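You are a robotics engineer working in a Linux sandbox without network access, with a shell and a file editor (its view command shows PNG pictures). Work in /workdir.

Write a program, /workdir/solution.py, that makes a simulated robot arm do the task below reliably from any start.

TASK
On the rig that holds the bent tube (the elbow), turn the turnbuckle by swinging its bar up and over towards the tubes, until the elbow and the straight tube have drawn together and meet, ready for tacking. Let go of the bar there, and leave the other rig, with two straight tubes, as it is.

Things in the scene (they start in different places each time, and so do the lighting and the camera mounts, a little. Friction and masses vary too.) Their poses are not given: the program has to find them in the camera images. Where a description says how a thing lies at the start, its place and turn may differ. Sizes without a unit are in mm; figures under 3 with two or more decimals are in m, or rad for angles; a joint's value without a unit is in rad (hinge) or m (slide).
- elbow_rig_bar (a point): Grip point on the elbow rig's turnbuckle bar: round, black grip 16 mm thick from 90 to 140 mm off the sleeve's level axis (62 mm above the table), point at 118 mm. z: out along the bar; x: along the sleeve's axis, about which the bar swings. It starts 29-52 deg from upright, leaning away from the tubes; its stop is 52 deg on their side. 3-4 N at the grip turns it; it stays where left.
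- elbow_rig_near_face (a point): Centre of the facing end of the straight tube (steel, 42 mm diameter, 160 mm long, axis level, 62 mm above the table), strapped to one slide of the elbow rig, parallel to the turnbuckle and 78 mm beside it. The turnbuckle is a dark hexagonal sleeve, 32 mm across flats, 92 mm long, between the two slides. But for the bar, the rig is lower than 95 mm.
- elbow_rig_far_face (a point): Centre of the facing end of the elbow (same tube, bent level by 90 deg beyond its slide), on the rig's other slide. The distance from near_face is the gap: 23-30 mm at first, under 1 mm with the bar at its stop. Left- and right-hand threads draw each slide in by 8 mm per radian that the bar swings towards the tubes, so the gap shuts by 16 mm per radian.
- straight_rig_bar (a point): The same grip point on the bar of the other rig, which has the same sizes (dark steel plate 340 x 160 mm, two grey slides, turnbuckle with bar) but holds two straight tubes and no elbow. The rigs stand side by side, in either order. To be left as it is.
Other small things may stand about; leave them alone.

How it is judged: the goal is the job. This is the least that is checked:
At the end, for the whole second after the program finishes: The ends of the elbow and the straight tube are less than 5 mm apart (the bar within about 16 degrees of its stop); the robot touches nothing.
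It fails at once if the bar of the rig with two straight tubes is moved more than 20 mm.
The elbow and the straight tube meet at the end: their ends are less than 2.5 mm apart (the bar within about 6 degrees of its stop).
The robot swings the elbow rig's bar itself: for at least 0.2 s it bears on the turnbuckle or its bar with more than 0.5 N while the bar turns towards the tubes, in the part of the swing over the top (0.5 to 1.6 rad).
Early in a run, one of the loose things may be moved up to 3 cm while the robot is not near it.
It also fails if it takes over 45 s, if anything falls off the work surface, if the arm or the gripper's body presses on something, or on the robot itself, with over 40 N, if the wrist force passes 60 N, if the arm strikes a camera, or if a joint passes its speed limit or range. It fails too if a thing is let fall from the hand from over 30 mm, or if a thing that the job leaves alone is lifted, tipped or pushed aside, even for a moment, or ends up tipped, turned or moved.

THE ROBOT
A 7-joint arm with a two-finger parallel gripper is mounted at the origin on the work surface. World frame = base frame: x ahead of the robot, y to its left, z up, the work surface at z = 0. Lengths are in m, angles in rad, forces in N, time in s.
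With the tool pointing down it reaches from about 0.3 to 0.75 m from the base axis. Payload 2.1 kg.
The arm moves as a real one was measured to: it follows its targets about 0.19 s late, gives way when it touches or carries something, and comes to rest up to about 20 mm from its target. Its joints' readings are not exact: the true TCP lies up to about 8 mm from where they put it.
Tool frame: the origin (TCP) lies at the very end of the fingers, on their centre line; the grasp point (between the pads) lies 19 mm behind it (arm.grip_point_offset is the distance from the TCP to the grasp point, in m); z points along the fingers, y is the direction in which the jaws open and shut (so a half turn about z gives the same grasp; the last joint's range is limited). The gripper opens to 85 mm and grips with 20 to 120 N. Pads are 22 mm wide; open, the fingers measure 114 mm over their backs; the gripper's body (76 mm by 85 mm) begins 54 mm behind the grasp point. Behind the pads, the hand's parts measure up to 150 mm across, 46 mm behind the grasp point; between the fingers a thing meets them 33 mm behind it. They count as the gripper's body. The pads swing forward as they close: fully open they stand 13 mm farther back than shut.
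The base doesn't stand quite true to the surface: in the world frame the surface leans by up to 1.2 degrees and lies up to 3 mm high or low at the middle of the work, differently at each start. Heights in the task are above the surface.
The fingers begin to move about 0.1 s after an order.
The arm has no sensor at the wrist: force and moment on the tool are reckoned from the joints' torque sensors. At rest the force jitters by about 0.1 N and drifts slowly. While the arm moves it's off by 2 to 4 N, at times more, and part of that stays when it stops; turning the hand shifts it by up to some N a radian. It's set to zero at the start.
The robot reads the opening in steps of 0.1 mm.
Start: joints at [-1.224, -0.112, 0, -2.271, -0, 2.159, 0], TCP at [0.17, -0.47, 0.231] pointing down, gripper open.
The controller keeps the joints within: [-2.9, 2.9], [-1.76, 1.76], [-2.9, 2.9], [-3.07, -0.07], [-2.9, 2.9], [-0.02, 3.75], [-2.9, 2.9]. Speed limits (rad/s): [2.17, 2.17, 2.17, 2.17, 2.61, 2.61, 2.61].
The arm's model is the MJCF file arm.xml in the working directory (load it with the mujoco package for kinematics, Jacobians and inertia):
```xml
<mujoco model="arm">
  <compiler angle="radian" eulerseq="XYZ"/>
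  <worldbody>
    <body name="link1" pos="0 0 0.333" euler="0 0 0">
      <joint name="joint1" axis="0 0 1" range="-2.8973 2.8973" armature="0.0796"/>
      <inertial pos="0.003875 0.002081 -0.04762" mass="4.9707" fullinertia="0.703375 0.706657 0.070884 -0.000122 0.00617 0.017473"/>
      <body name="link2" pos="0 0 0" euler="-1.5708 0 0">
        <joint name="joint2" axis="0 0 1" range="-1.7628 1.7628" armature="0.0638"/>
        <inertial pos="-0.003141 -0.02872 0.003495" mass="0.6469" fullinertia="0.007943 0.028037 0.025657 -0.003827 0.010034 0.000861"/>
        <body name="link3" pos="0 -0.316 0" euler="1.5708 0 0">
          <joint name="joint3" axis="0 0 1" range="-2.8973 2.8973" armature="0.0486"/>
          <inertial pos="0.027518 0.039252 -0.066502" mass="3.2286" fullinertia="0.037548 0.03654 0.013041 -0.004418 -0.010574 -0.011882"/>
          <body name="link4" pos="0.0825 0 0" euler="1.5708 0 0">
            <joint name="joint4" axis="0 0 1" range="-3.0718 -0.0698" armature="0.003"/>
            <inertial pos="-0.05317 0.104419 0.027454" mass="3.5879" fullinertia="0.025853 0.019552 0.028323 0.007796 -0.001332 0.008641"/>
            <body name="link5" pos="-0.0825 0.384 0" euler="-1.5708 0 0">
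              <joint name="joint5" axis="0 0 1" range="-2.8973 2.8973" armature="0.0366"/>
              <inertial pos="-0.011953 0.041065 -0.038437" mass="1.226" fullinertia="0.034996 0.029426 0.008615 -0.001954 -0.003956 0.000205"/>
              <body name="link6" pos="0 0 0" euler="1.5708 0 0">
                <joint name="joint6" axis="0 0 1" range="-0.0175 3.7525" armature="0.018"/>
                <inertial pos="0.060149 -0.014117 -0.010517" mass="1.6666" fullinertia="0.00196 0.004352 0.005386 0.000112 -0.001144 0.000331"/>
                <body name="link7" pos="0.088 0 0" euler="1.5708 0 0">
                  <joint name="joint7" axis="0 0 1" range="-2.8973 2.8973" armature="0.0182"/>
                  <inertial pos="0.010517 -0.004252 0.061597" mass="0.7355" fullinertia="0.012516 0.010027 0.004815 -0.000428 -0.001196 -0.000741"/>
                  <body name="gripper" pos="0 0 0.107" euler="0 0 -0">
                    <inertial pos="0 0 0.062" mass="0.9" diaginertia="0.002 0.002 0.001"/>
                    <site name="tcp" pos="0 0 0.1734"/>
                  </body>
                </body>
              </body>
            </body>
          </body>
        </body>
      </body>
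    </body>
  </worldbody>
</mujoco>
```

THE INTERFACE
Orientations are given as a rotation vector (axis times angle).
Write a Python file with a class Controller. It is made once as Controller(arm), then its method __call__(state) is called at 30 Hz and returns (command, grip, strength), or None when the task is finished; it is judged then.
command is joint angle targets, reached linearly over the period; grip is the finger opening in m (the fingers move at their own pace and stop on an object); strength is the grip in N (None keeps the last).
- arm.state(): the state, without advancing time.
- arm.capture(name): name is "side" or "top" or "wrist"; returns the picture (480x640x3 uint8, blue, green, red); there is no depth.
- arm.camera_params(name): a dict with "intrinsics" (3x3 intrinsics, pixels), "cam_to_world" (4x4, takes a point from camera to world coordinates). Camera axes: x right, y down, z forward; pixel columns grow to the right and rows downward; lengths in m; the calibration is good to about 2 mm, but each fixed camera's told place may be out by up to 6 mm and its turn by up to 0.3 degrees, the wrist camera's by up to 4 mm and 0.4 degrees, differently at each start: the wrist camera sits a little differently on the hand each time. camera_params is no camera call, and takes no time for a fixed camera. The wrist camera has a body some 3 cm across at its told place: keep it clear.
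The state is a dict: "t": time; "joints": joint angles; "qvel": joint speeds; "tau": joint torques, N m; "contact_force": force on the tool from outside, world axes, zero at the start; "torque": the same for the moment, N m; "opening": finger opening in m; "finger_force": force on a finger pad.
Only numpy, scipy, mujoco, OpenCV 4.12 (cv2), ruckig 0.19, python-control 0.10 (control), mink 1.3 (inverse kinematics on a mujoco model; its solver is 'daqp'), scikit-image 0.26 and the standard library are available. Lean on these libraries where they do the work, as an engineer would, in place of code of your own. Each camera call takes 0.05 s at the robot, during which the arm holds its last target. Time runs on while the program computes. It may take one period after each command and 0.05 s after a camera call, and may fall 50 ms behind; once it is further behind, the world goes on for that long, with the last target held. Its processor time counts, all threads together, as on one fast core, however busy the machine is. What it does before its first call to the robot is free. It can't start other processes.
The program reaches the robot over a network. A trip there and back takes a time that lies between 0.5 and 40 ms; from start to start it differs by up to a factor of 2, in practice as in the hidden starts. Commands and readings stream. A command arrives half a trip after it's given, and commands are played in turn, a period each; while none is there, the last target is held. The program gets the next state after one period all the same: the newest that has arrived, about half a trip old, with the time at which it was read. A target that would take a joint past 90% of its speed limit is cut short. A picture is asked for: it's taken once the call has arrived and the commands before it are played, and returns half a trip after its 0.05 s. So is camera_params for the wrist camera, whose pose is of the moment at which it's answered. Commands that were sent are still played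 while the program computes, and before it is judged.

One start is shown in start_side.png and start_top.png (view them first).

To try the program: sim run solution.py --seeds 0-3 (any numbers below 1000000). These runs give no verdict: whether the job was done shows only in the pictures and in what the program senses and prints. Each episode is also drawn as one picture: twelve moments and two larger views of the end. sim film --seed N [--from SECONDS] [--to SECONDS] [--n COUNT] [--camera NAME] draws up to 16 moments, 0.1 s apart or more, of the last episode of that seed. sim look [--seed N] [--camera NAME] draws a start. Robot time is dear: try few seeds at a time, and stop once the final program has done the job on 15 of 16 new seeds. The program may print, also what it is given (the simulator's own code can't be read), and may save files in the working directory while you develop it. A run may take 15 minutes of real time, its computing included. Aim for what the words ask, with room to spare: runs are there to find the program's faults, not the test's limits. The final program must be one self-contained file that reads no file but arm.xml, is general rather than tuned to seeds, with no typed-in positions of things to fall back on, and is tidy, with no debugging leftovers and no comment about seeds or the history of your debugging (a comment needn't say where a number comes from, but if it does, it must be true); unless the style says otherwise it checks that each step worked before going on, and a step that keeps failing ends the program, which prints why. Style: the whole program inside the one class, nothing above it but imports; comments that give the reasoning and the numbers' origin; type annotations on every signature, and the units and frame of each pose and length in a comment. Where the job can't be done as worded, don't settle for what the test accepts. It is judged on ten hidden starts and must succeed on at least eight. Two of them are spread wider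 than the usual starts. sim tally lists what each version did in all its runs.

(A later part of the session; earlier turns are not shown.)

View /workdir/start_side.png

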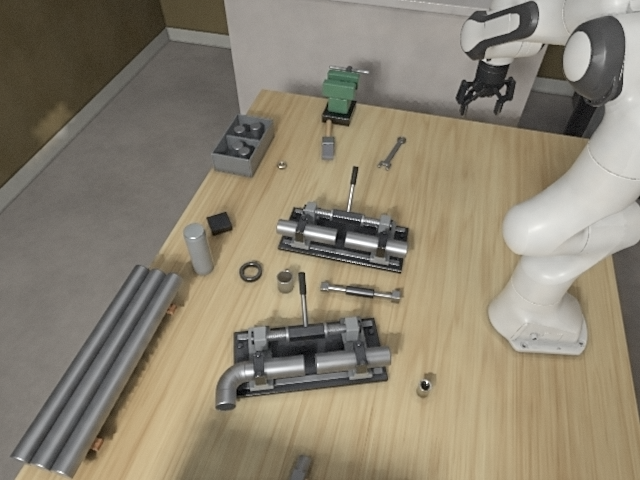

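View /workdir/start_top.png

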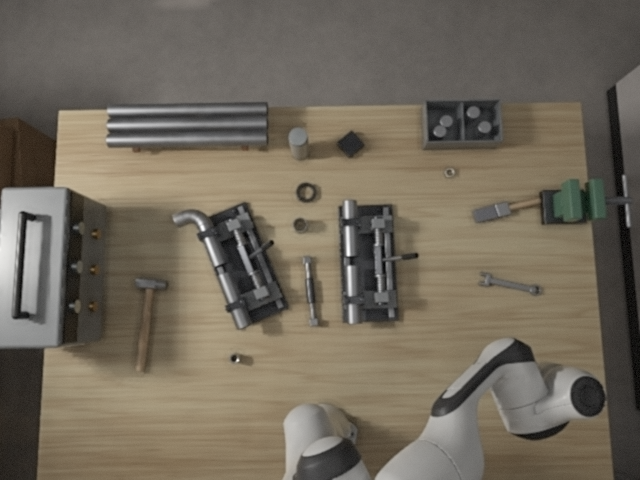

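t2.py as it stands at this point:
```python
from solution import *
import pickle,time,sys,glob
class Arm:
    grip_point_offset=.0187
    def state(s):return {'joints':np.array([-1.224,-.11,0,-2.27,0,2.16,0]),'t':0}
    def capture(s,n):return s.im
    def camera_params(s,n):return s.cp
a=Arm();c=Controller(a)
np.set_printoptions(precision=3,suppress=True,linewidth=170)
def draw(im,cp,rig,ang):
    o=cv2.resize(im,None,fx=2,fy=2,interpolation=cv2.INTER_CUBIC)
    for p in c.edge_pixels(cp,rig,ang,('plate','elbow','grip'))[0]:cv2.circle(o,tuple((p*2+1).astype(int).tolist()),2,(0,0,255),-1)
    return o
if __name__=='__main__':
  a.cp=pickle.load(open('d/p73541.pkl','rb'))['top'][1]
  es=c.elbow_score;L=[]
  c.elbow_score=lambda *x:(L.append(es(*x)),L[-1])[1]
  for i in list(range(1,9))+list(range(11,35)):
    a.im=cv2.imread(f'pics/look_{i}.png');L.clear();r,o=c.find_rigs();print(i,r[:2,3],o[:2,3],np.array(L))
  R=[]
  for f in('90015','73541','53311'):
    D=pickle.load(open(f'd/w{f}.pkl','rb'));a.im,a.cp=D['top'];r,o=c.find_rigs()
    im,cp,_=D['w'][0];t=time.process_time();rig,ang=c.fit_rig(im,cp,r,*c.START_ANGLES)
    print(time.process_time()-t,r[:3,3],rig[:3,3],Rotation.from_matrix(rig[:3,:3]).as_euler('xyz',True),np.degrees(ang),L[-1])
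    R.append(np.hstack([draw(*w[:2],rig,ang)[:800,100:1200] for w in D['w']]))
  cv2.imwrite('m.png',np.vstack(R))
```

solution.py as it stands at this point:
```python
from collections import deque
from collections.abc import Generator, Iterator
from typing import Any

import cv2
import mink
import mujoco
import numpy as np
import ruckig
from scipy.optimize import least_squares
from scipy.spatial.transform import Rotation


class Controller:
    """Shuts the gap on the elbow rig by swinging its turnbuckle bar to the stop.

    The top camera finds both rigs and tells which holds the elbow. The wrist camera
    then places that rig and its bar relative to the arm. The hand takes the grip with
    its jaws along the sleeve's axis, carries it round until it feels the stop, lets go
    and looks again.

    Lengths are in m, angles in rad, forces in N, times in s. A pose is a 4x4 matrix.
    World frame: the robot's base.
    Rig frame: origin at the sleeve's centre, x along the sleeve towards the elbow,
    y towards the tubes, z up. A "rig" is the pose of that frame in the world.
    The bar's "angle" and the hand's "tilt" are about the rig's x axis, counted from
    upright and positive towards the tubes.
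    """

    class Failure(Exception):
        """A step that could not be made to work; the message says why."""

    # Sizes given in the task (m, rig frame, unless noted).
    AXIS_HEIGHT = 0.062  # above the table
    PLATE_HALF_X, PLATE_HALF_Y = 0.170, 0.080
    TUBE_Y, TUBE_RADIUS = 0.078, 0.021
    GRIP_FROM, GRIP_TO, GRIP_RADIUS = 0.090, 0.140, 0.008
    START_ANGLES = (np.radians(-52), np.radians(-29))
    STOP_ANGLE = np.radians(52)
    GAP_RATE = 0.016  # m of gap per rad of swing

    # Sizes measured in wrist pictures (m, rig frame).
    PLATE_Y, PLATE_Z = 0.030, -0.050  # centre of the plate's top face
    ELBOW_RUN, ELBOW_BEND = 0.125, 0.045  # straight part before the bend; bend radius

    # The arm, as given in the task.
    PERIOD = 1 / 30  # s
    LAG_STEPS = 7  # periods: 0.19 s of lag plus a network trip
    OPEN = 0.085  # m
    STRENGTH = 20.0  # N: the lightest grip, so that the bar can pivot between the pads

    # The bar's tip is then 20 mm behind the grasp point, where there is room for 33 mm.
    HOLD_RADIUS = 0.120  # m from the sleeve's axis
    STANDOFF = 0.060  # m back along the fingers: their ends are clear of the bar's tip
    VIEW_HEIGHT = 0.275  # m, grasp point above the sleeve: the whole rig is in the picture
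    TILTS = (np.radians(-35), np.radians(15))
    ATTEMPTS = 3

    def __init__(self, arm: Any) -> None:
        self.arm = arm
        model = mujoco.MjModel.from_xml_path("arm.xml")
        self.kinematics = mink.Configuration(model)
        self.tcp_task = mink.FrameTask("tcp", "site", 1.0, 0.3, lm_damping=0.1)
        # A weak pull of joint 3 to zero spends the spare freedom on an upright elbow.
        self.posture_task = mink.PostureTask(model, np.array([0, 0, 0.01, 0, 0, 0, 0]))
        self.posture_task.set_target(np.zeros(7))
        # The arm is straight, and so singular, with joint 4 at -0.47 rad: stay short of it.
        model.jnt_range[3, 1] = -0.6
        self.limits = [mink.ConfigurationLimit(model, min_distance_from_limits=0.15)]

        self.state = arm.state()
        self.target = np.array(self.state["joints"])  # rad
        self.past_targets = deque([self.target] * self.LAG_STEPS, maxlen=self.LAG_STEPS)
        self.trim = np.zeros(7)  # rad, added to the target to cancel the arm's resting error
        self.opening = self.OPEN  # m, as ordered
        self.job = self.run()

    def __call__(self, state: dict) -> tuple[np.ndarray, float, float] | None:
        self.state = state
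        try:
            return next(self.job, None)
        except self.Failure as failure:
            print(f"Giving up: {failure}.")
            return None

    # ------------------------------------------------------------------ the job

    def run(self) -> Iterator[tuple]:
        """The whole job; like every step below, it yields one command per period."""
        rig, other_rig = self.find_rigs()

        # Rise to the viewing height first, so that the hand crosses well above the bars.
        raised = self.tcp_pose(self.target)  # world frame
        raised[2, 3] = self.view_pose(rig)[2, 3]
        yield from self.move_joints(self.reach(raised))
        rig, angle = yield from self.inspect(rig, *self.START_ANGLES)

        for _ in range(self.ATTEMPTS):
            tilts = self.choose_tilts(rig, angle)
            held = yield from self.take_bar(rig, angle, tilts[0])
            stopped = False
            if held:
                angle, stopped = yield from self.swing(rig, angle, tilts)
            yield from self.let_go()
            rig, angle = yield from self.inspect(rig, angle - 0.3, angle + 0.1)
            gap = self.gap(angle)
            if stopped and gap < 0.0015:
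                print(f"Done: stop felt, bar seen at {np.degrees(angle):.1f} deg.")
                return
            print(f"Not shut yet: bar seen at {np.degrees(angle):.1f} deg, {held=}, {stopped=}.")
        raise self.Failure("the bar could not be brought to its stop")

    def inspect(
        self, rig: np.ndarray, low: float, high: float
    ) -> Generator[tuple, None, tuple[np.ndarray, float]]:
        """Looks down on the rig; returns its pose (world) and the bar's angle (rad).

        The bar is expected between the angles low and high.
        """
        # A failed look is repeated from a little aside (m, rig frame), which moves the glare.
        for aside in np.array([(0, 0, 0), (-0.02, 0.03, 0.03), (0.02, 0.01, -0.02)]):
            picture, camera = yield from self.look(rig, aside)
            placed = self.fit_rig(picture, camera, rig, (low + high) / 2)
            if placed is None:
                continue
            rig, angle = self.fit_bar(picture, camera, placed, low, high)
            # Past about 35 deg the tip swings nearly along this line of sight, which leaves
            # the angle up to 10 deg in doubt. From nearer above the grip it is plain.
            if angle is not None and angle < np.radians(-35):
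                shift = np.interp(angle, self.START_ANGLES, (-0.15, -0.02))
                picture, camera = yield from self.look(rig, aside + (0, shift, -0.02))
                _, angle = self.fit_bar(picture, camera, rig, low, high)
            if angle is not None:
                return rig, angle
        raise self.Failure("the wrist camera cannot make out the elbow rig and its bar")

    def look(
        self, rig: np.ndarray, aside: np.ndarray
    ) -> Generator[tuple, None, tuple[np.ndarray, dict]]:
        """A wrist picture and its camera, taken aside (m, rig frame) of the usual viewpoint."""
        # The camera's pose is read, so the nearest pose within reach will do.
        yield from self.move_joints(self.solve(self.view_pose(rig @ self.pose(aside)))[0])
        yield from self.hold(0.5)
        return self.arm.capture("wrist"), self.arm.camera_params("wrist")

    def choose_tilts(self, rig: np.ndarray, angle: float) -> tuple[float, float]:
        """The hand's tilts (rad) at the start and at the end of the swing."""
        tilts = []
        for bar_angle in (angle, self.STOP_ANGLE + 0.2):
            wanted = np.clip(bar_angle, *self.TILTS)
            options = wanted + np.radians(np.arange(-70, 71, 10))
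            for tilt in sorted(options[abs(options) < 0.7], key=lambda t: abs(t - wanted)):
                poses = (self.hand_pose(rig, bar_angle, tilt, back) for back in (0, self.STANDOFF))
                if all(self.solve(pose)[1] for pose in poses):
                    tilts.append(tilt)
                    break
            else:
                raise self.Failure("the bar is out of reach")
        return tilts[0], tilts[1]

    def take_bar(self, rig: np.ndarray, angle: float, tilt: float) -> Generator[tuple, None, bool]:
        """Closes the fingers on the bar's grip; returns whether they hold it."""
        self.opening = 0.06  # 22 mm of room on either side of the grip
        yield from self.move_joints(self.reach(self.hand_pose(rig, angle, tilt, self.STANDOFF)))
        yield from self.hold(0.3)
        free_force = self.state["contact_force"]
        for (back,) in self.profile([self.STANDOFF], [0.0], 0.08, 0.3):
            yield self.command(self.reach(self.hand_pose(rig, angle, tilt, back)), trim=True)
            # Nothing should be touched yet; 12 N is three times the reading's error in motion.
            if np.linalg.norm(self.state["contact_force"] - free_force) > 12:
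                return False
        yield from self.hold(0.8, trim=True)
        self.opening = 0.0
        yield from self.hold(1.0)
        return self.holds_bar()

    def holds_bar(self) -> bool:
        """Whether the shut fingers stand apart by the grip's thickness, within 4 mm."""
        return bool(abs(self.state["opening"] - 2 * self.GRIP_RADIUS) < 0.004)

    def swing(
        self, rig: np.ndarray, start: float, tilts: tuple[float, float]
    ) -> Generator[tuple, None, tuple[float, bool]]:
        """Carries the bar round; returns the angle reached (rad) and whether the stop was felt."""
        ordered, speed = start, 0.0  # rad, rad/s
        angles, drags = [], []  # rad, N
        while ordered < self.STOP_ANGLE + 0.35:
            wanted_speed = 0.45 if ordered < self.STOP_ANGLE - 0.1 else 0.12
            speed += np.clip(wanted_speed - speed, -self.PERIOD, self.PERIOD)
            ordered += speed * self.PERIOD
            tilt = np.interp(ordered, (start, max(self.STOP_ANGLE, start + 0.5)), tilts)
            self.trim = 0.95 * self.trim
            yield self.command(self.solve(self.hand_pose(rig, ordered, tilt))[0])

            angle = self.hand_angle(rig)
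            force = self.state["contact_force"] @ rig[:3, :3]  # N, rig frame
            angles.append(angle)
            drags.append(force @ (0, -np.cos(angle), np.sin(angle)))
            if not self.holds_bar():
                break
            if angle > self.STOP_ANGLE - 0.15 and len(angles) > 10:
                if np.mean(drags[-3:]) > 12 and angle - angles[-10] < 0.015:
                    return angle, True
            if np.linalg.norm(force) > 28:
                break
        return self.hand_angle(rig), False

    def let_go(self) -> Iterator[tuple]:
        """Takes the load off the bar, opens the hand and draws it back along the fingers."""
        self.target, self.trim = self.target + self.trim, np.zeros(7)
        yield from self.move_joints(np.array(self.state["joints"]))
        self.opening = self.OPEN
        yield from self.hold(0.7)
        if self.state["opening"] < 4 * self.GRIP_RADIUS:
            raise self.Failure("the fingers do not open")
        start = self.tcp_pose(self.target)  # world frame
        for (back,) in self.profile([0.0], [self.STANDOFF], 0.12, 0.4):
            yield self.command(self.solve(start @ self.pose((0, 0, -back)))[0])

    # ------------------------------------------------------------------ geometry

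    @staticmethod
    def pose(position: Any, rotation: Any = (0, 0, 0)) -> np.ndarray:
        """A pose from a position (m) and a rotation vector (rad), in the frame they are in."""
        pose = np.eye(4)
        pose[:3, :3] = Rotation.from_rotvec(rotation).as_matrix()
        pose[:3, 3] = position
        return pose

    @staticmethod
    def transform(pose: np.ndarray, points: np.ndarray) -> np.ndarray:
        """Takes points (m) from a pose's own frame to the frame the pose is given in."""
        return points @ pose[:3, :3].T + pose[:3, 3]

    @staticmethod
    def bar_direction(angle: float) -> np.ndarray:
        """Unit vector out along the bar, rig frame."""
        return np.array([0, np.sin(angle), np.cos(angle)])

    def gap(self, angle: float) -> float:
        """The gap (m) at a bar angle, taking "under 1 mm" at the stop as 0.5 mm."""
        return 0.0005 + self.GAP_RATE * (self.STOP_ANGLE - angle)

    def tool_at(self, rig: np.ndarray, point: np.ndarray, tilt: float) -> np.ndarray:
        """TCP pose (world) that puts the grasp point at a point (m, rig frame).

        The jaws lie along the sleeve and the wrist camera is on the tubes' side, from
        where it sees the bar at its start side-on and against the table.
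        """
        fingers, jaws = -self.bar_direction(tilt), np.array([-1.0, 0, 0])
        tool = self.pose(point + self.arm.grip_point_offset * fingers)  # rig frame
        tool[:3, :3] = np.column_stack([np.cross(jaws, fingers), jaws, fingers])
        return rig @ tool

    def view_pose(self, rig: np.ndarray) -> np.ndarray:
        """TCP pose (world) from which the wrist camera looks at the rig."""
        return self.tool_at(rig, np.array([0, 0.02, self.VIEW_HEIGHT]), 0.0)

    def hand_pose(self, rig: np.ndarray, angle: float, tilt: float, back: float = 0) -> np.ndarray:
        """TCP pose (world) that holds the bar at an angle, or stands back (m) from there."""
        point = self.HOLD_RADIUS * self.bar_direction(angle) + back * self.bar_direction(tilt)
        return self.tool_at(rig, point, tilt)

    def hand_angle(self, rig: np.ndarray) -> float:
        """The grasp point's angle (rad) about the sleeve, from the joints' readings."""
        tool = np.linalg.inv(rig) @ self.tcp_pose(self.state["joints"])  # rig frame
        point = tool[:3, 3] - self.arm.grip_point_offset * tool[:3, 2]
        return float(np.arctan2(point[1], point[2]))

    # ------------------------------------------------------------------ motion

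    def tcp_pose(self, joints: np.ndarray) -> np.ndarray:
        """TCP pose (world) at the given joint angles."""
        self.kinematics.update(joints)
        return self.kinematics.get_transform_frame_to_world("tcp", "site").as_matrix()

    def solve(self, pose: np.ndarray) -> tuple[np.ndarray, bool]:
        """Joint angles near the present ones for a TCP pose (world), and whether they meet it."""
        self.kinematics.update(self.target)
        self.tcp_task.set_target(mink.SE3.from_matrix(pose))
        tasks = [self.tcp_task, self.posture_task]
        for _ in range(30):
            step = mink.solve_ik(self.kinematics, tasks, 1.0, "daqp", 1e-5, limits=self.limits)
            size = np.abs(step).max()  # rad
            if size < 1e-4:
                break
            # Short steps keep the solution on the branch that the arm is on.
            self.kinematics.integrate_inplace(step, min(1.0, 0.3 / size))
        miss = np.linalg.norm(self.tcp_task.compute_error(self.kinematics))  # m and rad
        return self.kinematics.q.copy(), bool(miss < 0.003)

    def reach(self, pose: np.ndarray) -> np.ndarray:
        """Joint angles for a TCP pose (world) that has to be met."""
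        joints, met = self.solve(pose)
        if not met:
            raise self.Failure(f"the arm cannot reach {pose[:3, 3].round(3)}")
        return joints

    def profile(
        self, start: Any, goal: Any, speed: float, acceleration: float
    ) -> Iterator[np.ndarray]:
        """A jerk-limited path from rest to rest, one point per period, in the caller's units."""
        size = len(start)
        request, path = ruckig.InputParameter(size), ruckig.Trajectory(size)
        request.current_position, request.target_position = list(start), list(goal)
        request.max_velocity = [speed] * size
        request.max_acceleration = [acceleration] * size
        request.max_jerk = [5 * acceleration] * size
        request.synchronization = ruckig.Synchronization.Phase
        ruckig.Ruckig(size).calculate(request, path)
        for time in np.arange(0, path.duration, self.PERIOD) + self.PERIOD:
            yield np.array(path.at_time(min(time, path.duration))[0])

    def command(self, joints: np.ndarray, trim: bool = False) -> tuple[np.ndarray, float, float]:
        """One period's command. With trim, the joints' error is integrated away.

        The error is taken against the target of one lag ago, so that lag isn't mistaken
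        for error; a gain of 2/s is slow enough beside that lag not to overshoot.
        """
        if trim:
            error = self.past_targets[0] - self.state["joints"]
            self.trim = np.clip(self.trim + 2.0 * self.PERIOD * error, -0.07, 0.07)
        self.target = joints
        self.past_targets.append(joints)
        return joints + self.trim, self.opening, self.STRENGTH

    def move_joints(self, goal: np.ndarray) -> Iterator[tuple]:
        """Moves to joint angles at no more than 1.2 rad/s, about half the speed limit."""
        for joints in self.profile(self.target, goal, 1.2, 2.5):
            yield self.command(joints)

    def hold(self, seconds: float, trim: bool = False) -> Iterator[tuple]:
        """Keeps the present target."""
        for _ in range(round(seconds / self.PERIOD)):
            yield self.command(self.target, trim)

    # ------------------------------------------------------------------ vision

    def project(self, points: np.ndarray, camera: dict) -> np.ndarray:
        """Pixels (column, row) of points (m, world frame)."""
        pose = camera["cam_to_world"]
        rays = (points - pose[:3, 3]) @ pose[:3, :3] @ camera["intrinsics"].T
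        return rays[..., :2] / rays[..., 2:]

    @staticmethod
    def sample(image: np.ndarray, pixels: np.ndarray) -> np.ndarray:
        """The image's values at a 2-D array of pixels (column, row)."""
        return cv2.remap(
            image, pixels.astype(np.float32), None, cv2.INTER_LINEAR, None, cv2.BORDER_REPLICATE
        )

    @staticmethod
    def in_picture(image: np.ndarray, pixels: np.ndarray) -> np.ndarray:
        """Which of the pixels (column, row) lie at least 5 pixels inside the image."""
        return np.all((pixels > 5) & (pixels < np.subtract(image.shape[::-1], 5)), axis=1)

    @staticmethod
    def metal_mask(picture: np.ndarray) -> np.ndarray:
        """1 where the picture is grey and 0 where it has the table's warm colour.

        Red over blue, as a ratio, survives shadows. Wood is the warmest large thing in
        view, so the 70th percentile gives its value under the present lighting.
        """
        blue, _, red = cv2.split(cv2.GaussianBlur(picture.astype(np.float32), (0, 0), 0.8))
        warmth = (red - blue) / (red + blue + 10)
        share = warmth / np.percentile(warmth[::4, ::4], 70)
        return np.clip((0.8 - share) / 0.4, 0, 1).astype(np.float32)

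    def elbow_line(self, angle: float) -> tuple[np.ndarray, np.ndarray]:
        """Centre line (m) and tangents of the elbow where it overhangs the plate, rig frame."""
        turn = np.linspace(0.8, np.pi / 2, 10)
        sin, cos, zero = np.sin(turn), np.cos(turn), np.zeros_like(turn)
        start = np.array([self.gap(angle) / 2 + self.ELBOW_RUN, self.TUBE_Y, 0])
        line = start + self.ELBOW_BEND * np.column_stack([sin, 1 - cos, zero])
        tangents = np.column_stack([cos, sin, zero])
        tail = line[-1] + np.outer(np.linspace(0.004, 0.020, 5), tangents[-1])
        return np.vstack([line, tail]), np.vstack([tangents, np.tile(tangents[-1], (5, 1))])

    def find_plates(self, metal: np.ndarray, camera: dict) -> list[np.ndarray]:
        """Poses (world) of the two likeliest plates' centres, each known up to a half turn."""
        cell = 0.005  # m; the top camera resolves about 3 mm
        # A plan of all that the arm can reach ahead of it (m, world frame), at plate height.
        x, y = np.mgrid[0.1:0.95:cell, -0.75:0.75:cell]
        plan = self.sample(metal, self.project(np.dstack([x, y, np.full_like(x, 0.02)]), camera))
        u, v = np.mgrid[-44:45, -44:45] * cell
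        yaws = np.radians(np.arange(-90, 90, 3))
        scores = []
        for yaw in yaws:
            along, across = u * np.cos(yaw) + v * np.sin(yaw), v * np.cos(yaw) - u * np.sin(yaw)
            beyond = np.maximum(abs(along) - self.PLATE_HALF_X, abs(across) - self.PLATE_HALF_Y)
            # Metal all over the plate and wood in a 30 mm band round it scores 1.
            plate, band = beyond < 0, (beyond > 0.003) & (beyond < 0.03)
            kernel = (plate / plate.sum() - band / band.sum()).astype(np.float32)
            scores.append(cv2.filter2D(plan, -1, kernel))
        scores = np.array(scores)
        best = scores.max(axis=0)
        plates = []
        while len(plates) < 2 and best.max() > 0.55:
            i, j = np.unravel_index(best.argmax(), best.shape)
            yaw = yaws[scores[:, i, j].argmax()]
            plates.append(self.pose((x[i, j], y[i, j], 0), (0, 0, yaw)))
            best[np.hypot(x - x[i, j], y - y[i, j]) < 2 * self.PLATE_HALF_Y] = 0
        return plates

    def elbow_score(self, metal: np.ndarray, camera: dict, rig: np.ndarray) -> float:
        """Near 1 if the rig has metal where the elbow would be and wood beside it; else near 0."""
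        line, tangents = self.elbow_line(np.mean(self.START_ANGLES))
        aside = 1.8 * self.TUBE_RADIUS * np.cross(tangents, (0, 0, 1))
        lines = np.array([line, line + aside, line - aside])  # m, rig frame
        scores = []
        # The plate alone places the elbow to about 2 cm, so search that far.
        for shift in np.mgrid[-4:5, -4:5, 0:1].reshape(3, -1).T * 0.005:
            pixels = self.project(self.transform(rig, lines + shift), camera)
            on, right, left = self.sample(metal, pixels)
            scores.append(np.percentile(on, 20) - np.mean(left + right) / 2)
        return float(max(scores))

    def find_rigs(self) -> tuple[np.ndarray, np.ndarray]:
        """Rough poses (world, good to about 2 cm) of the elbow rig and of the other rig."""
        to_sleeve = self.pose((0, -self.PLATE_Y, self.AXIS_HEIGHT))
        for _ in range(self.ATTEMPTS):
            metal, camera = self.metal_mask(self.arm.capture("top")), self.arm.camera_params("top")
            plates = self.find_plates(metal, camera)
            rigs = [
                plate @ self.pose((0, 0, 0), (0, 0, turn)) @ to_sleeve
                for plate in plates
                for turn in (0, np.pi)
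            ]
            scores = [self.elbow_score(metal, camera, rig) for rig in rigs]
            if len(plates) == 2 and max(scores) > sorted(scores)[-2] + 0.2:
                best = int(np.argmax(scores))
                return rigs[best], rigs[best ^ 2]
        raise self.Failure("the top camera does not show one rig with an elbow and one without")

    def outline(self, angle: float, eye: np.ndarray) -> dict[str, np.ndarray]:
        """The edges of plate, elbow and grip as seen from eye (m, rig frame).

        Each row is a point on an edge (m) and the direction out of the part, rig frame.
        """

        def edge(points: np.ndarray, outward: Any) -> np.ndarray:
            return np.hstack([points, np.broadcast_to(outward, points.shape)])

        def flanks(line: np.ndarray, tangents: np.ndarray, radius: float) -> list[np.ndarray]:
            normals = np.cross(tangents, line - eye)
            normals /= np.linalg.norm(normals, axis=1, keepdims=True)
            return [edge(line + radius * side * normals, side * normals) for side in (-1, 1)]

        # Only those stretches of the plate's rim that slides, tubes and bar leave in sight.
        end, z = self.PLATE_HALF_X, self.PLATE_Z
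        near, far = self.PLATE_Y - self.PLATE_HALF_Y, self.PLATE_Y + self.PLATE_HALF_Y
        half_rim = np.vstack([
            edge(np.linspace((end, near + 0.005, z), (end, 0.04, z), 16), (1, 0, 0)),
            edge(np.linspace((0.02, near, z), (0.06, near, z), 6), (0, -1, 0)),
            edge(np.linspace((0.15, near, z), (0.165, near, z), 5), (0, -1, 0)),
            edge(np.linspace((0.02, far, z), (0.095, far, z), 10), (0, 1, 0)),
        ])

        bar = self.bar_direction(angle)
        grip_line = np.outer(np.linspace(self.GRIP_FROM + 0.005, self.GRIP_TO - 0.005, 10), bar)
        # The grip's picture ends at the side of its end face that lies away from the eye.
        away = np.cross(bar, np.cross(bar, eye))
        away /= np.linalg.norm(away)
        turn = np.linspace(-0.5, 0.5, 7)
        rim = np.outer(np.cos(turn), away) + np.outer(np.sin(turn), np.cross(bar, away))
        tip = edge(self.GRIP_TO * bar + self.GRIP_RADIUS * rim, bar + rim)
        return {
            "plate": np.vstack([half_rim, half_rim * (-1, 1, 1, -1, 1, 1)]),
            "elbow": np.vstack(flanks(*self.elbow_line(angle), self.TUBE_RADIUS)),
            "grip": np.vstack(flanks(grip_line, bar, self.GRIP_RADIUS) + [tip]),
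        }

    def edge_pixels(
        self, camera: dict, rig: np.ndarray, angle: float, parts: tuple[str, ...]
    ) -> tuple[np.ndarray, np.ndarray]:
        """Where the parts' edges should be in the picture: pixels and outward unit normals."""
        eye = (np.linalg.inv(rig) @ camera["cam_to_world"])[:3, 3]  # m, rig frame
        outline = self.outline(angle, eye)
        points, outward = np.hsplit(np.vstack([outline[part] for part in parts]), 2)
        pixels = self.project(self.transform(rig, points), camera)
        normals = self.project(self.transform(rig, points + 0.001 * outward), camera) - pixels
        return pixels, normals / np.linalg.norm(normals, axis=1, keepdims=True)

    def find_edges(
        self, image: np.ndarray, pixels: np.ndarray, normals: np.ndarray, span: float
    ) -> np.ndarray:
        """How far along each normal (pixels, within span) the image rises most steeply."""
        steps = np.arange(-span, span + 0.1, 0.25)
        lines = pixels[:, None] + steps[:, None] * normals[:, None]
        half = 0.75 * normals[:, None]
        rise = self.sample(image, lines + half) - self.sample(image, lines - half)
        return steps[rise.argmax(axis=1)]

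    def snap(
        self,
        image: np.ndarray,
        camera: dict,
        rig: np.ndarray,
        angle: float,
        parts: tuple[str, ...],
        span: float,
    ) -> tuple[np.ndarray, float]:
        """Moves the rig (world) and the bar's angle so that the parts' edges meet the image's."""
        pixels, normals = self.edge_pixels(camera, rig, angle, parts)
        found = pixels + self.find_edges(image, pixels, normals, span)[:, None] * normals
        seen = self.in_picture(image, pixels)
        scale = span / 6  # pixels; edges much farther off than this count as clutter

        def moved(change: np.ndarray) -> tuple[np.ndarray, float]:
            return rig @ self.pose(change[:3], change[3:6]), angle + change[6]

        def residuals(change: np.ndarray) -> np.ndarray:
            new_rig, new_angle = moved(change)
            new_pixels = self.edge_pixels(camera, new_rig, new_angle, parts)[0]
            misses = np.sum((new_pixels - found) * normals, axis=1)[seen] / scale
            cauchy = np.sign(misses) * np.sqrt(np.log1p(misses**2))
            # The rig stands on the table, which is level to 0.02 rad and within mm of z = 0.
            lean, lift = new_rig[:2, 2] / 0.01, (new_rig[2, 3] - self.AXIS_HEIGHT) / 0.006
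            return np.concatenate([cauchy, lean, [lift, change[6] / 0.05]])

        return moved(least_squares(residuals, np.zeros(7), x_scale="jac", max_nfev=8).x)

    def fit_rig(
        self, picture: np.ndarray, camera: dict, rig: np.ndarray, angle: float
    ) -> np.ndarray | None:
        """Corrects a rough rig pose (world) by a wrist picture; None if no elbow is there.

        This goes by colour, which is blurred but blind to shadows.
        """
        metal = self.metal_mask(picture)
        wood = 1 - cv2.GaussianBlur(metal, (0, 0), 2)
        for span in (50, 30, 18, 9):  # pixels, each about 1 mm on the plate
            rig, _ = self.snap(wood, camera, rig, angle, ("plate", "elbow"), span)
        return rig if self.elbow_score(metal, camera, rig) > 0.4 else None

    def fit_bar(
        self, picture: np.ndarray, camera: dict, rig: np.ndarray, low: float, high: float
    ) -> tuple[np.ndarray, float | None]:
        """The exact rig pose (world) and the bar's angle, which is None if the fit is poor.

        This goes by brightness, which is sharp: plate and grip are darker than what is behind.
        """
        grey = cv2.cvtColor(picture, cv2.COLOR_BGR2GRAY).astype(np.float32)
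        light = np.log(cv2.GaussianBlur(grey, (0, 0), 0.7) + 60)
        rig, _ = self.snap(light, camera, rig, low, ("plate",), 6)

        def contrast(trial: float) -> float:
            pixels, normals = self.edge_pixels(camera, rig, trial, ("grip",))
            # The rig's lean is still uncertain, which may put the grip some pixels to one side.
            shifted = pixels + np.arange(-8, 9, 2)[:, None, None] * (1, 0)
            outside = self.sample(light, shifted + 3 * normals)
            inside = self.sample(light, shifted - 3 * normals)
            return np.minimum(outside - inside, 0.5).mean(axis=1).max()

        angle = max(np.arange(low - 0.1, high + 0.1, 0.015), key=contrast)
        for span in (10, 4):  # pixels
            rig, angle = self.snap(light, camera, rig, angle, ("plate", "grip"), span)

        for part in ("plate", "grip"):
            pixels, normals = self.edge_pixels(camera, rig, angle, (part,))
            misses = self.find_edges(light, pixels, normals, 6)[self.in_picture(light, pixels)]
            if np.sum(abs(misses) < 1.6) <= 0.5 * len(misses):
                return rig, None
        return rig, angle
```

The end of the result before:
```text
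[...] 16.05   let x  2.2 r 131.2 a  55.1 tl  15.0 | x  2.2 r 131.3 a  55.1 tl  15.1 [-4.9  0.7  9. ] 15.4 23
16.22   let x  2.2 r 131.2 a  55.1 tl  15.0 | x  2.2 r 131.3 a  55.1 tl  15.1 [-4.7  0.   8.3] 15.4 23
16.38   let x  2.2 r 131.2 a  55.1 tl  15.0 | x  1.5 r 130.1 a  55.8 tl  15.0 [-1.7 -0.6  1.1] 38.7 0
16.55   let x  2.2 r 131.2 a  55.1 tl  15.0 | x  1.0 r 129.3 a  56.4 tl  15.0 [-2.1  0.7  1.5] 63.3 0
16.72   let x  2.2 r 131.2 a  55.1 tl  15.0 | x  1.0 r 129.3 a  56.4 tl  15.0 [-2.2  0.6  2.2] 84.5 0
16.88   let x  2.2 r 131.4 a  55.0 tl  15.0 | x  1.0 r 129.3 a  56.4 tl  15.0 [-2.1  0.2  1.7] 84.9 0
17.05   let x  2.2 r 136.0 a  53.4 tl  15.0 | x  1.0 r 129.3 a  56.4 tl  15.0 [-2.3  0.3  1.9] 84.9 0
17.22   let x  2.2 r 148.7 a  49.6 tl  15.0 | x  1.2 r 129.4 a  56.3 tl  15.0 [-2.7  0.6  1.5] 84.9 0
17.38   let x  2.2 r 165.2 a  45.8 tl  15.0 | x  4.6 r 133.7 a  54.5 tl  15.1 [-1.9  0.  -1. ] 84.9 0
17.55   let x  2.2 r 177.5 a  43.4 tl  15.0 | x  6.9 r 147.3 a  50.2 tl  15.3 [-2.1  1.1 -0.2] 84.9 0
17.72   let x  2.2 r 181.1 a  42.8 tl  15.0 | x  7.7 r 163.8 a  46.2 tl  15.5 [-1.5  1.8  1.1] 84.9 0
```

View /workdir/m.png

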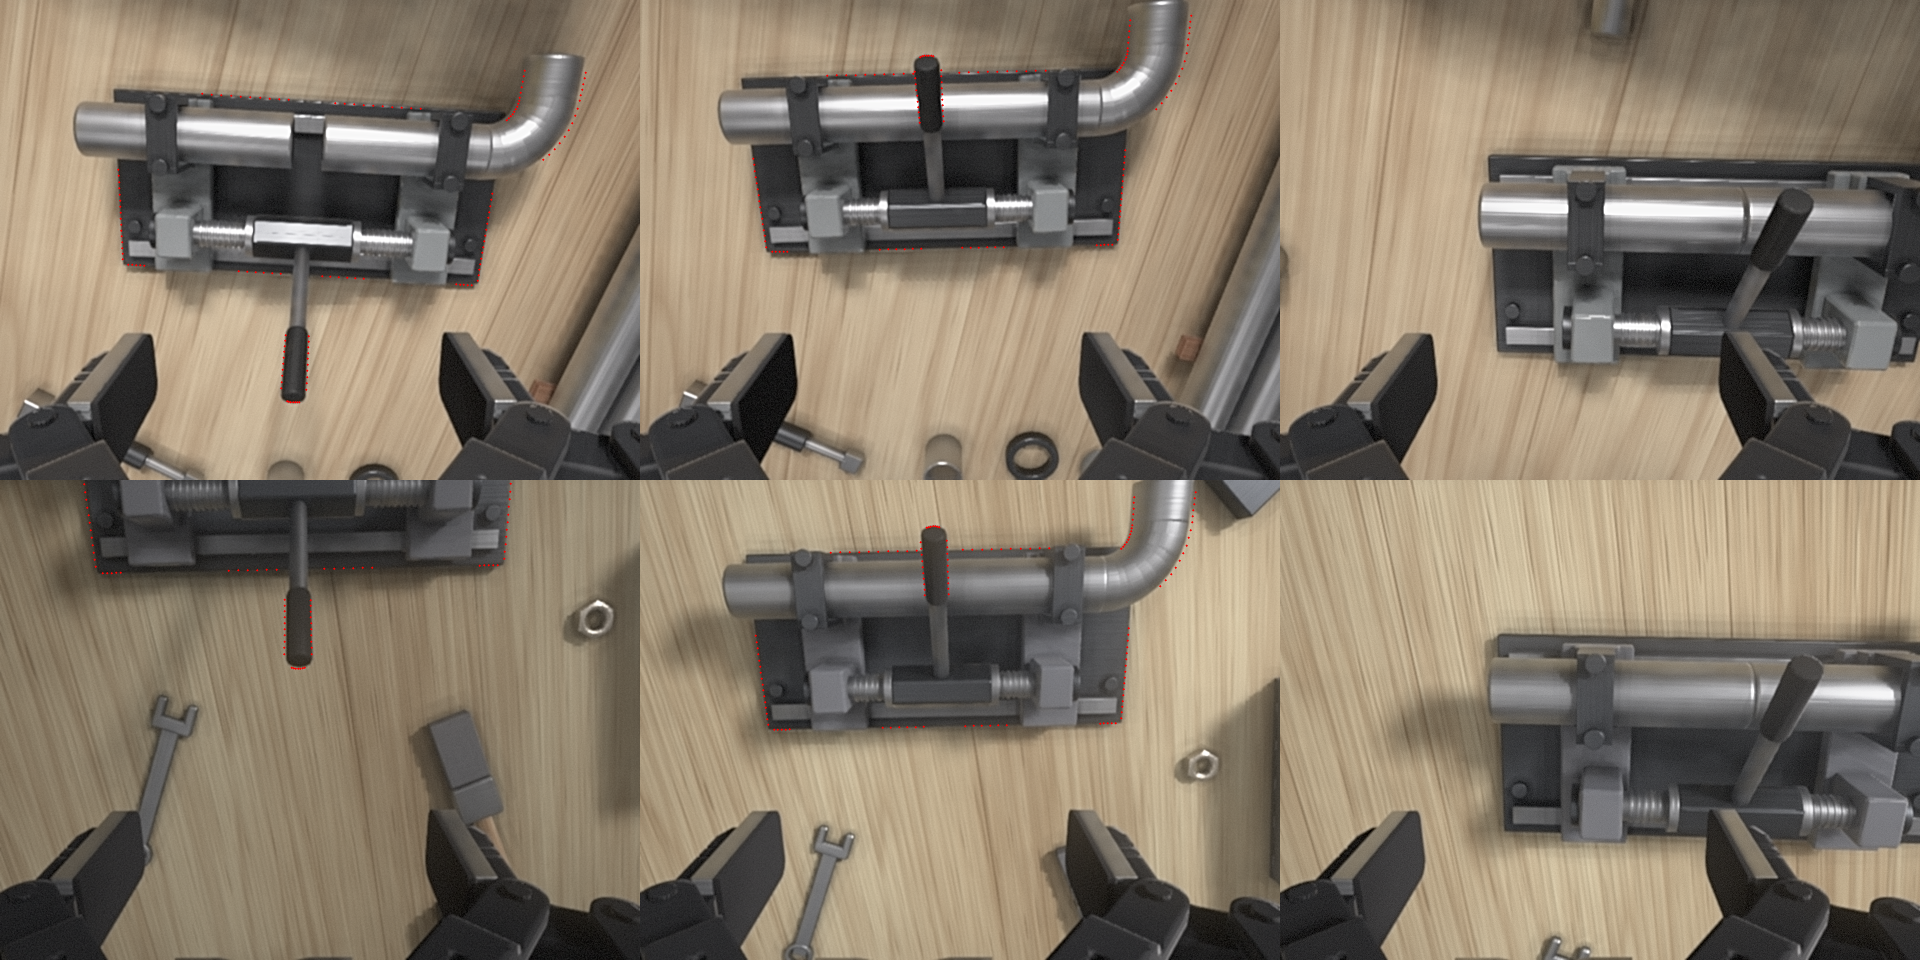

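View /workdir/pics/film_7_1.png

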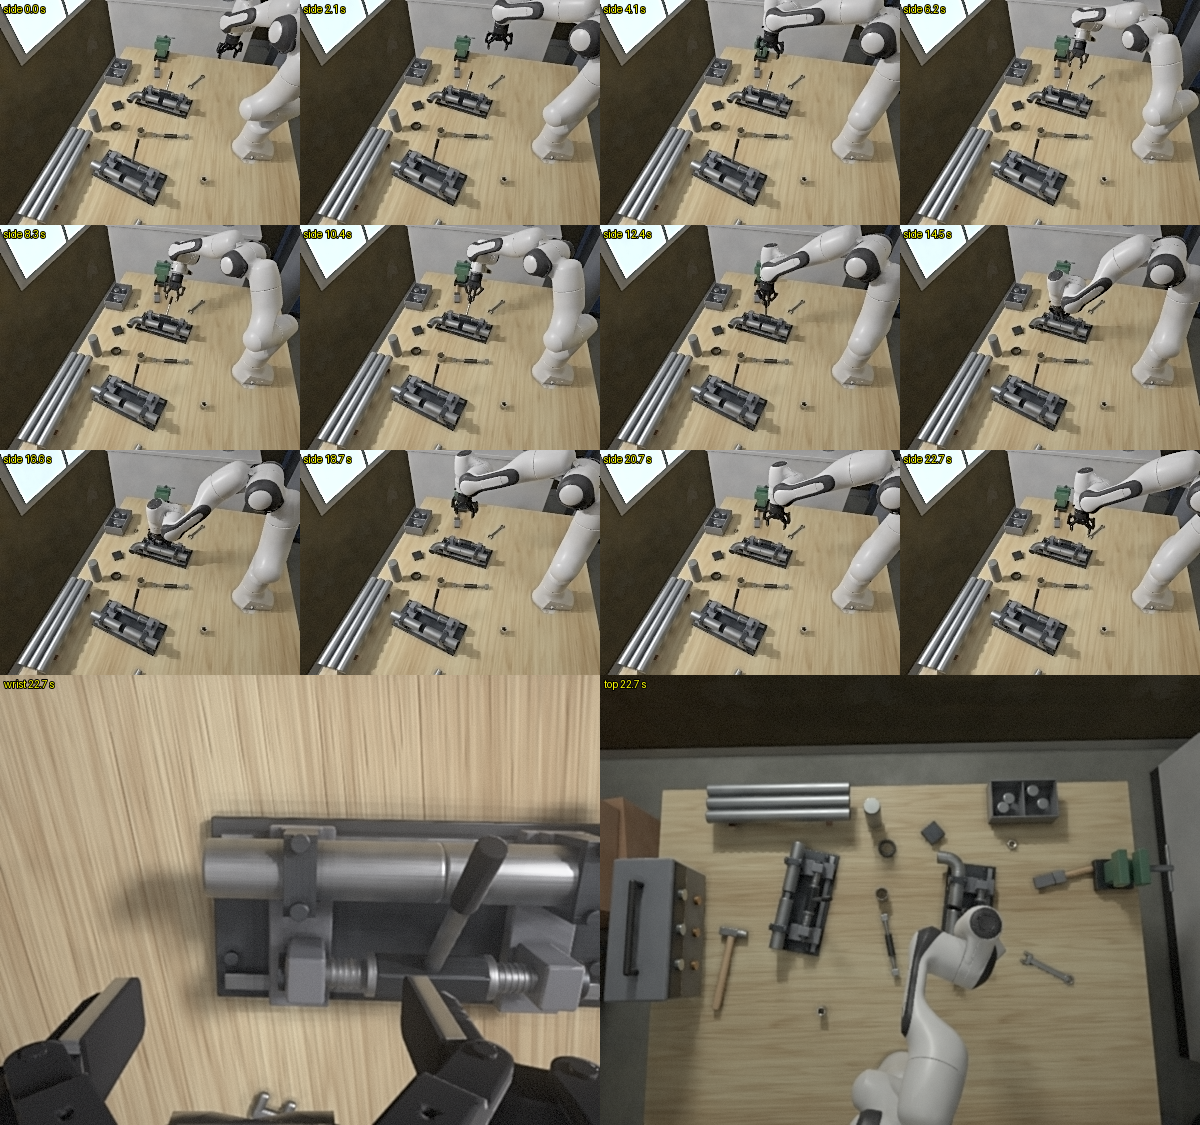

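```bash
cd /workdir; python - <<'E'
s=open('solution.py').read()
def rep(a,b):
    global s
    assert s.count(a)==1,a
    s=s.replace(a,b)
def block(a,b,new):
    global s
    i=s.index(a);j=s.index(b);s=s[:i]+new+s[j:]
block("    # The bar's tip is then","    def __init__",'''    # The task's grip point. The bar's tip is then 22 mm behind the grasp point; 33 mm fit.
    HOLD_RADIUS = 0.118  # m from the sleeve's axis
    STANDOFF = 0.060  # m back along the fingers: their ends are clear of the bar's tip
    # Grasp point (m, rig frame) for a look: the whole rig is in the picture, and the
    # fingers are over 10 cm above the highest that a bar can stand.
    VIEWPOINT = np.array([0, 0.03, 0.275])
    # The hand tilts with the bar between these limits; beyond them the bar pivots in the
    # pads. Towards the tubes the wrist camera is on the hand's low side: at 15 deg it
    # stays about 3 cm higher than the other rig's bar.
    TILTS = (np.radians(-40), np.radians(15))
    LAST_START = 33.0  # s; a further stroke takes about 10 s of the 45 s allowed

''')
block("        rig, other_rig = self.find_rigs()","    def inspect(",'''        rig = self.find_elbow_rig()

        # Rise to the viewing height first, so that the hand crosses well above the bars.
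        raised = self.tcp_pose(self.target)  # world frame
        raised[2, 3] = self.tool_at(rig, self.VIEWPOINT, 0.0)[2, 3]
        yield from self.move_joints(self.reach(raised))
        rig, angle = yield from self.inspect(rig, *self.START_ANGLES)

        # One stroke is usually enough. The bar stays where it is left, so another can follow.
        while self.state["t"] < self.LAST_START:
            # The hand is ordered about 0.2 rad past the stop before it feels it.
            tilts = self.choose_tilt(rig, angle), self.choose_tilt(rig, self.STOP_ANGLE + 0.2)
            outcome = "grip missed"
            if (yield from self.take_bar(rig, angle, tilts[0])):
                outcome = yield from self.swing(rig, angle, tilts)
                angle = self.hand_place(rig)[2]
            yield from self.let_go()
            if outcome == "pads crept":
                continue
            rig, angle = yield from self.inspect(rig, angle - 0.3, angle + 0.1)
            print(f"Stroke ended ({outcome}); bar seen at {np.degrees(angle):.1f} deg.")
            # The 1 mm of slack is 3.6 deg of the bar, which covers the picture's error.
            if outcome == "stop felt" and self.gap(angle) < 0.0015:
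                print("Done: the bar is at its stop and the hand is clear.")
                return
        raise self.Failure("the bar is not at its stop, and there is no time for another stroke")

''')
block("            # Past about 35 deg","                picture, camera = yield from self.look(rig, aside + (0, shift",'''            # A bar that leans away swings its tip nearly along this line of sight, which
            # leaves the angle some 10 deg in doubt. So look again from nearer above the
            # grip, but not so near that the dark plate comes behind it.
            if angle is not None and angle < np.radians(-20):
                shift = np.interp(angle, self.START_ANGLES, (-0.15, -0.06))  # m, rig frame
''')
rep("        yield from self.move_joints(self.solve(self.view_pose(rig @ self.pose(aside)))[0])","        yield from self.move_joints(self.solve(self.tool_at(rig, self.VIEWPOINT + aside, 0.0))[0])")
block("    def view_pose(","    def hand_pose(","")
block("    def choose_tilts(","    def take_bar(",'''    def choose_tilt(self, rig: np.ndarray, angle: float) -> float:
        """The hand's tilt (rad) nearest to the bar's angle that is allowed and within reach."""
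        for tilt in sorted(np.linspace(*self.TILTS, 12), key=lambda tilt: abs(tilt - angle)):
            poses = (self.hand_pose(rig, angle, tilt, back) for back in (self.STANDOFF, 0))
            if all(self.solve(pose)[1] for pose in poses):
                return tilt
        raise self.Failure("the bar is out of reach")

''')
block("    def swing(","    def let_go(",'''    def swing(
        self, rig: np.ndarray, start: float, tilts: tuple[float, float]
    ) -> Generator[tuple, None, str]:
        """Carries the bar from an angle towards its stop; returns how the stroke ended.

        Meanwhile the hand goes evenly from the first tilt (rad) to the second.
        """
        ordered, speed = start, 0.0  # rad, rad/s
        along, radius = 0.0, self.HOLD_RADIUS  # m, as ordered: along and off the sleeve's axis
        angles = deque([start] * 10, maxlen=10)  # rad, the last 0.3 s
        drags = deque([0.0] * 3, maxlen=3)  # N against the swing
        while ordered < self.STOP_ANGLE + 0.45:
            # About 5 cm/s at the grip, slowing to 1.5 cm/s to meet the stop; 1 rad/s^2.
            wanted_speed = 0.45 if ordered < self.STOP_ANGLE - 0.1 else 0.12
            speed += np.clip(wanted_speed - speed, -self.PERIOD, self.PERIOD)
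            ordered += speed * self.PERIOD
            tilt = np.interp(ordered, (start, max(self.STOP_ANGLE, start + 0.5)), tilts)
            point = radius * self.bar_direction(ordered) + (along, 0, 0)  # m, rig frame
            # The bar guides the hand now, and the trim would only fight it.
            self.trim = 0.95 * self.trim
            yield self.command(self.solve(self.tool_at(rig, point, tilt))[0])

            # Give way in the two directions in which the bar cannot move.
            hand_along, hand_radius, angle = self.hand_place(rig)
            along += self.PERIOD * (hand_along - along)
            radius += self.PERIOD * (hand_radius - radius)

            force = self.state["contact_force"] @ rig[:3, :3]  # N, rig frame
            angles.append(angle)
            drags.append(force @ (0, -np.cos(angle), np.sin(angle)))
            near_stop = angle > self.STOP_ANGLE - 0.15
            stalled = angle - angles[0] < 0.015
            # Turning and pivoting the bar reads as up to about 10 N. Should the reading be
            # low, the target's lead over the hand shows the push just as well.
            pressing = np.mean(drags) > 12 or ordered - angle > 0.27
            if not self.holds_bar():
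                return "grip lost"
            if near_stop and stalled and pressing:
                return "stop felt"
            if np.linalg.norm(force) > 28:  # under half of the wrist's limit
                return "force too high"
            # As the bar pivots, the pads walk along the grip, which ends 22 mm farther out.
            if not near_stop and abs(hand_radius - self.HOLD_RADIUS) > 0.014:
                return "pads crept"
        return "no stop felt"

''')
block("    def hand_angle(","    # ------------------------------------------------------------------ motion",'''    def hand_place(self, rig: np.ndarray) -> tuple[float, float, float]:
        """The grasp point as read: m along the sleeve's axis, m off it, and rad about it."""
        tool = np.linalg.inv(rig) @ self.tcp_pose(self.state["joints"])  # rig frame
        x, y, z = tool[:3, 3] - self.arm.grip_point_offset * tool[:3, 2]
        return x, np.hypot(y, z), np.arctan2(y, z)

''')
rep('''    def find_rigs(self) -> tuple[np.ndarray, np.ndarray]:
        """Rough poses (world, good to about 2 cm) of the elbow rig and of the other rig."""''','''    def find_elbow_rig(self) -> np.ndarray:
        """The elbow rig's rough pose (world, good to about 2 cm), from the top camera."""''')
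rep("range(self.ATTEMPTS)","range(3)")
rep('''                best = int(np.argmax(scores))
                return rigs[best], rigs[best ^ 2]''','''                return rigs[np.argmax(scores)]''')
rep("0.125, 0.045","0.124, 0.045")
open('solution.py','w').write(s)
t=open('tail.txt').read()
t=t.replace("""print('swing',[np.degrees(x).round(1) for x in a[1:]],'-> %.1f'%np.degrees(r[0]),r[1:])""","""print('swing tilts',np.degrees(a[2]).round(),r,(np.array(s.hand_place(a[0]))*[1e3,1e3,57.3]).round(1))""")
open('tail.txt','w').write(t)
E
cat > t4.py <<'E'
from t2 import *
rng=np.random.default_rng(0);bad=0;W=[]
for k in range(300):
    x=rng.uniform(.36,.68);y=rng.choice([rng.uniform(-.38,-.05),rng.uniform(.08,.4)]);yaw=rng.uniform(-.6,.6);an=rng.uniform(*c.START_ANGLES)
    rig=c.pose((x,y,.062),(0,0,yaw));c.target=a.state()['joints']
    try:
        c.target,ok=c.solve(c.tool_at(rig,c.VIEWPOINT,0));T=np.linalg.inv(rig)@c.tcp_pose(c.target)
        c.target,ok2=c.solve(c.tool_at(rig,c.VIEWPOINT+(0,np.interp(an,c.START_ANGLES,(-.15,-.06)),-.02),0));T2=np.linalg.inv(rig)@c.tcp_pose(c.target)
        t=time.process_time();tl=c.choose_tilt(rig,an),c.choose_tilt(rig,c.STOP_ANGLE+.2);t=time.process_time()-t
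        for b in(.06,.03,0):c.target=c.reach(c.hand_pose(rig,an,tl[0],b))
        mx=0;miss=0
        for o in np.arange(an,c.STOP_ANGLE+.2,.015):
            q,m=c.solve(c.hand_pose(rig,o,np.interp(o,(an,c.STOP_ANGLE),tl)));mx=max(mx,abs(q-c.target).max()*30);c.target=q;miss+=not m
        W.append(t)
        if miss or mx>.8 or not(ok and ok2) or tl[1]-tl[0]<.35:print(np.array([x,y,yaw,an]),np.degrees(tl),'speed %.2f'%mx,miss,ok,ok2,T[:2,2],T2[:2,2],q[[2,3,6]])
    except c.Failure as e:print(np.array([x,y,yaw,an]),'r=%.2f'%np.hypot(x,y),e)
print(max(W))
E
python t4.py
```

```text
[ 0.361  0.091 -0.389 -0.561] [-10.  15.] speed 1.35 0 True True [-0.  0.] [ 0. -0.] [ 0.    -2.396  2.621]
[ 0.533  0.215 -0.566 -0.858] [-40.  15.] speed 0.81 0 True True [-0. -0.] [-0.  0.] [ 0.   -1.42  2.71]
[ 0.612  0.36  -0.53  -0.773] [-40.  -5.] speed 0.60 0 False True [-0.002 -0.003] [-0. -0.] [ 1.374 -0.893  2.333]
[ 0.408  0.335 -0.538 -0.745] [-40.  15.] speed 1.50 8 True True [-0. -0.] [-0.  0.] [-0.44  -1.583  2.747]
[ 0.397  0.377 -0.582 -0.561] [-30.  15.] speed 4.55 40 True True [-0. -0.] [-0. -0.] [-0.624 -1.442  2.747]
[ 0.405  0.309 -0.4   -0.749] [-40.  15.] speed 0.99 0 True True [-0. -0.] [-0.  0.] [-0.161 -1.729  2.747]
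[ 0.653 -0.338  0.443 -0.653] [ 5. 15.] speed 0.41 0 True False [ 0. -0.] [ 0.026 -0.038] [-0.    -1.989  1.059]
[ 0.659  0.344  0.1   -0.891] [-40.   0.] speed 0.37 0 False True [0.008 0.004] [0. 0.] [ 0.    -0.914  2.076]
[ 0.679 -0.264  0.304 -0.731] [ 0. 15.] speed 0.40 0 True False [ 0. -0.] [ 0.028 -0.027] [-0.    -1.87   1.341]
[ 0.404  0.32  -0.403 -0.631] [-35.  15.] speed 1.02 0 True True [-0. -0.] [-0.  0.] [-0.195 -1.694  2.747]
[ 0.671 -0.356 -0.444 -0.761] [-15.  15.] speed 0.17 0 False False [ 0.015 -0.   ] [ 0.018 -0.003] [ 0.    -1.089  1.85 ]
[ 0.63  -0.274  0.503 -0.791] [-5. 15.] speed 0.48 0 True False [ 0. -0.] [ 0.006 -0.009] [-0.    -2.165  1.119]
[ 0.569 -0.32   0.591 -0.901] [-10.  15.] speed 0.58 0 True False [ 0. -0.] [ 0.002 -0.006] [-0.    -2.364  0.894]
[ 0.671  0.312  0.076 -0.879] [-40.   0.] speed 0.33 0 False True [0.003 0.001] [0. 0.] [ 0.    -0.976  2.057]
[ 0.663 -0.277  0.321 -0.901] [ 0. 15.] speed 0.37 0 True False [ 0. -0.] [ 0.048 -0.052] [-0.    -1.937  1.307]
[ 0.655  0.337 -0.212 -0.541] [-30.  -5.] speed 0.48 0 False True [0.008 0.007] [0. 0.] [ 0.    -0.877  2.318]
[ 0.409  0.287 -0.54  -0.8  ] [-25.  15.] speed 1.05 0 True True [-0. -0.] [-0.  0.] [-0.351 -1.743  2.747]
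[ 0.622  0.355 -0.387 -0.715] [-40.  -5.] speed 0.56 0 False True [-0.002 -0.003] [-0.001 -0.   ] [ 1.373 -0.902  2.189]
[ 0.466  0.387 -0.404 -0.872] [-40.  10.] speed 0.95 0 True True [-0. -0.] [-0.  0.] [-0.104 -1.303  2.747]
[ 0.377  0.107 -0.45  -0.758] [-5. 15.] speed 0.27 0 True True [-0.  0.] [ 0. -0.] [ 0.    -2.3    2.661]
[ 0.67   0.36  -0.558 -0.609] [-35. -15.] speed 0.54 0 False True [0.028 0.052] [-0.  0.] [-0.    -0.827  2.587]
[ 0.462  0.304 -0.542 -0.644] [-35.  15.] speed 1.14 0 True True [-0. -0.] [-0.  0.] [-0.241 -1.476  2.747]
[ 0.67  -0.359 -0.326 -0.562] [-5. 15.] speed 0.18 0 False False [ 0.01  -0.001] [ 0.018 -0.004] [ 0.    -1.254  1.759]
[ 0.364  0.392 -0.442 -0.906] [-40.  15.] speed 1.63 26 True True [-0. -0.] [-0.  0.] [-0.5   -1.533  2.747]
[ 0.65   0.376  0.216 -0.665] [-40.   0.] speed 0.36 0 False True [0.017 0.006] [0. 0.] [ 0.    -0.904  2.006]
[ 0.471  0.23  -0.56  -0.696] [-40.  15.] speed 0.95 0 True True [-0. -0.] [-0.  0.] [-0.077 -1.666  2.747]
0.015466952000000145
```

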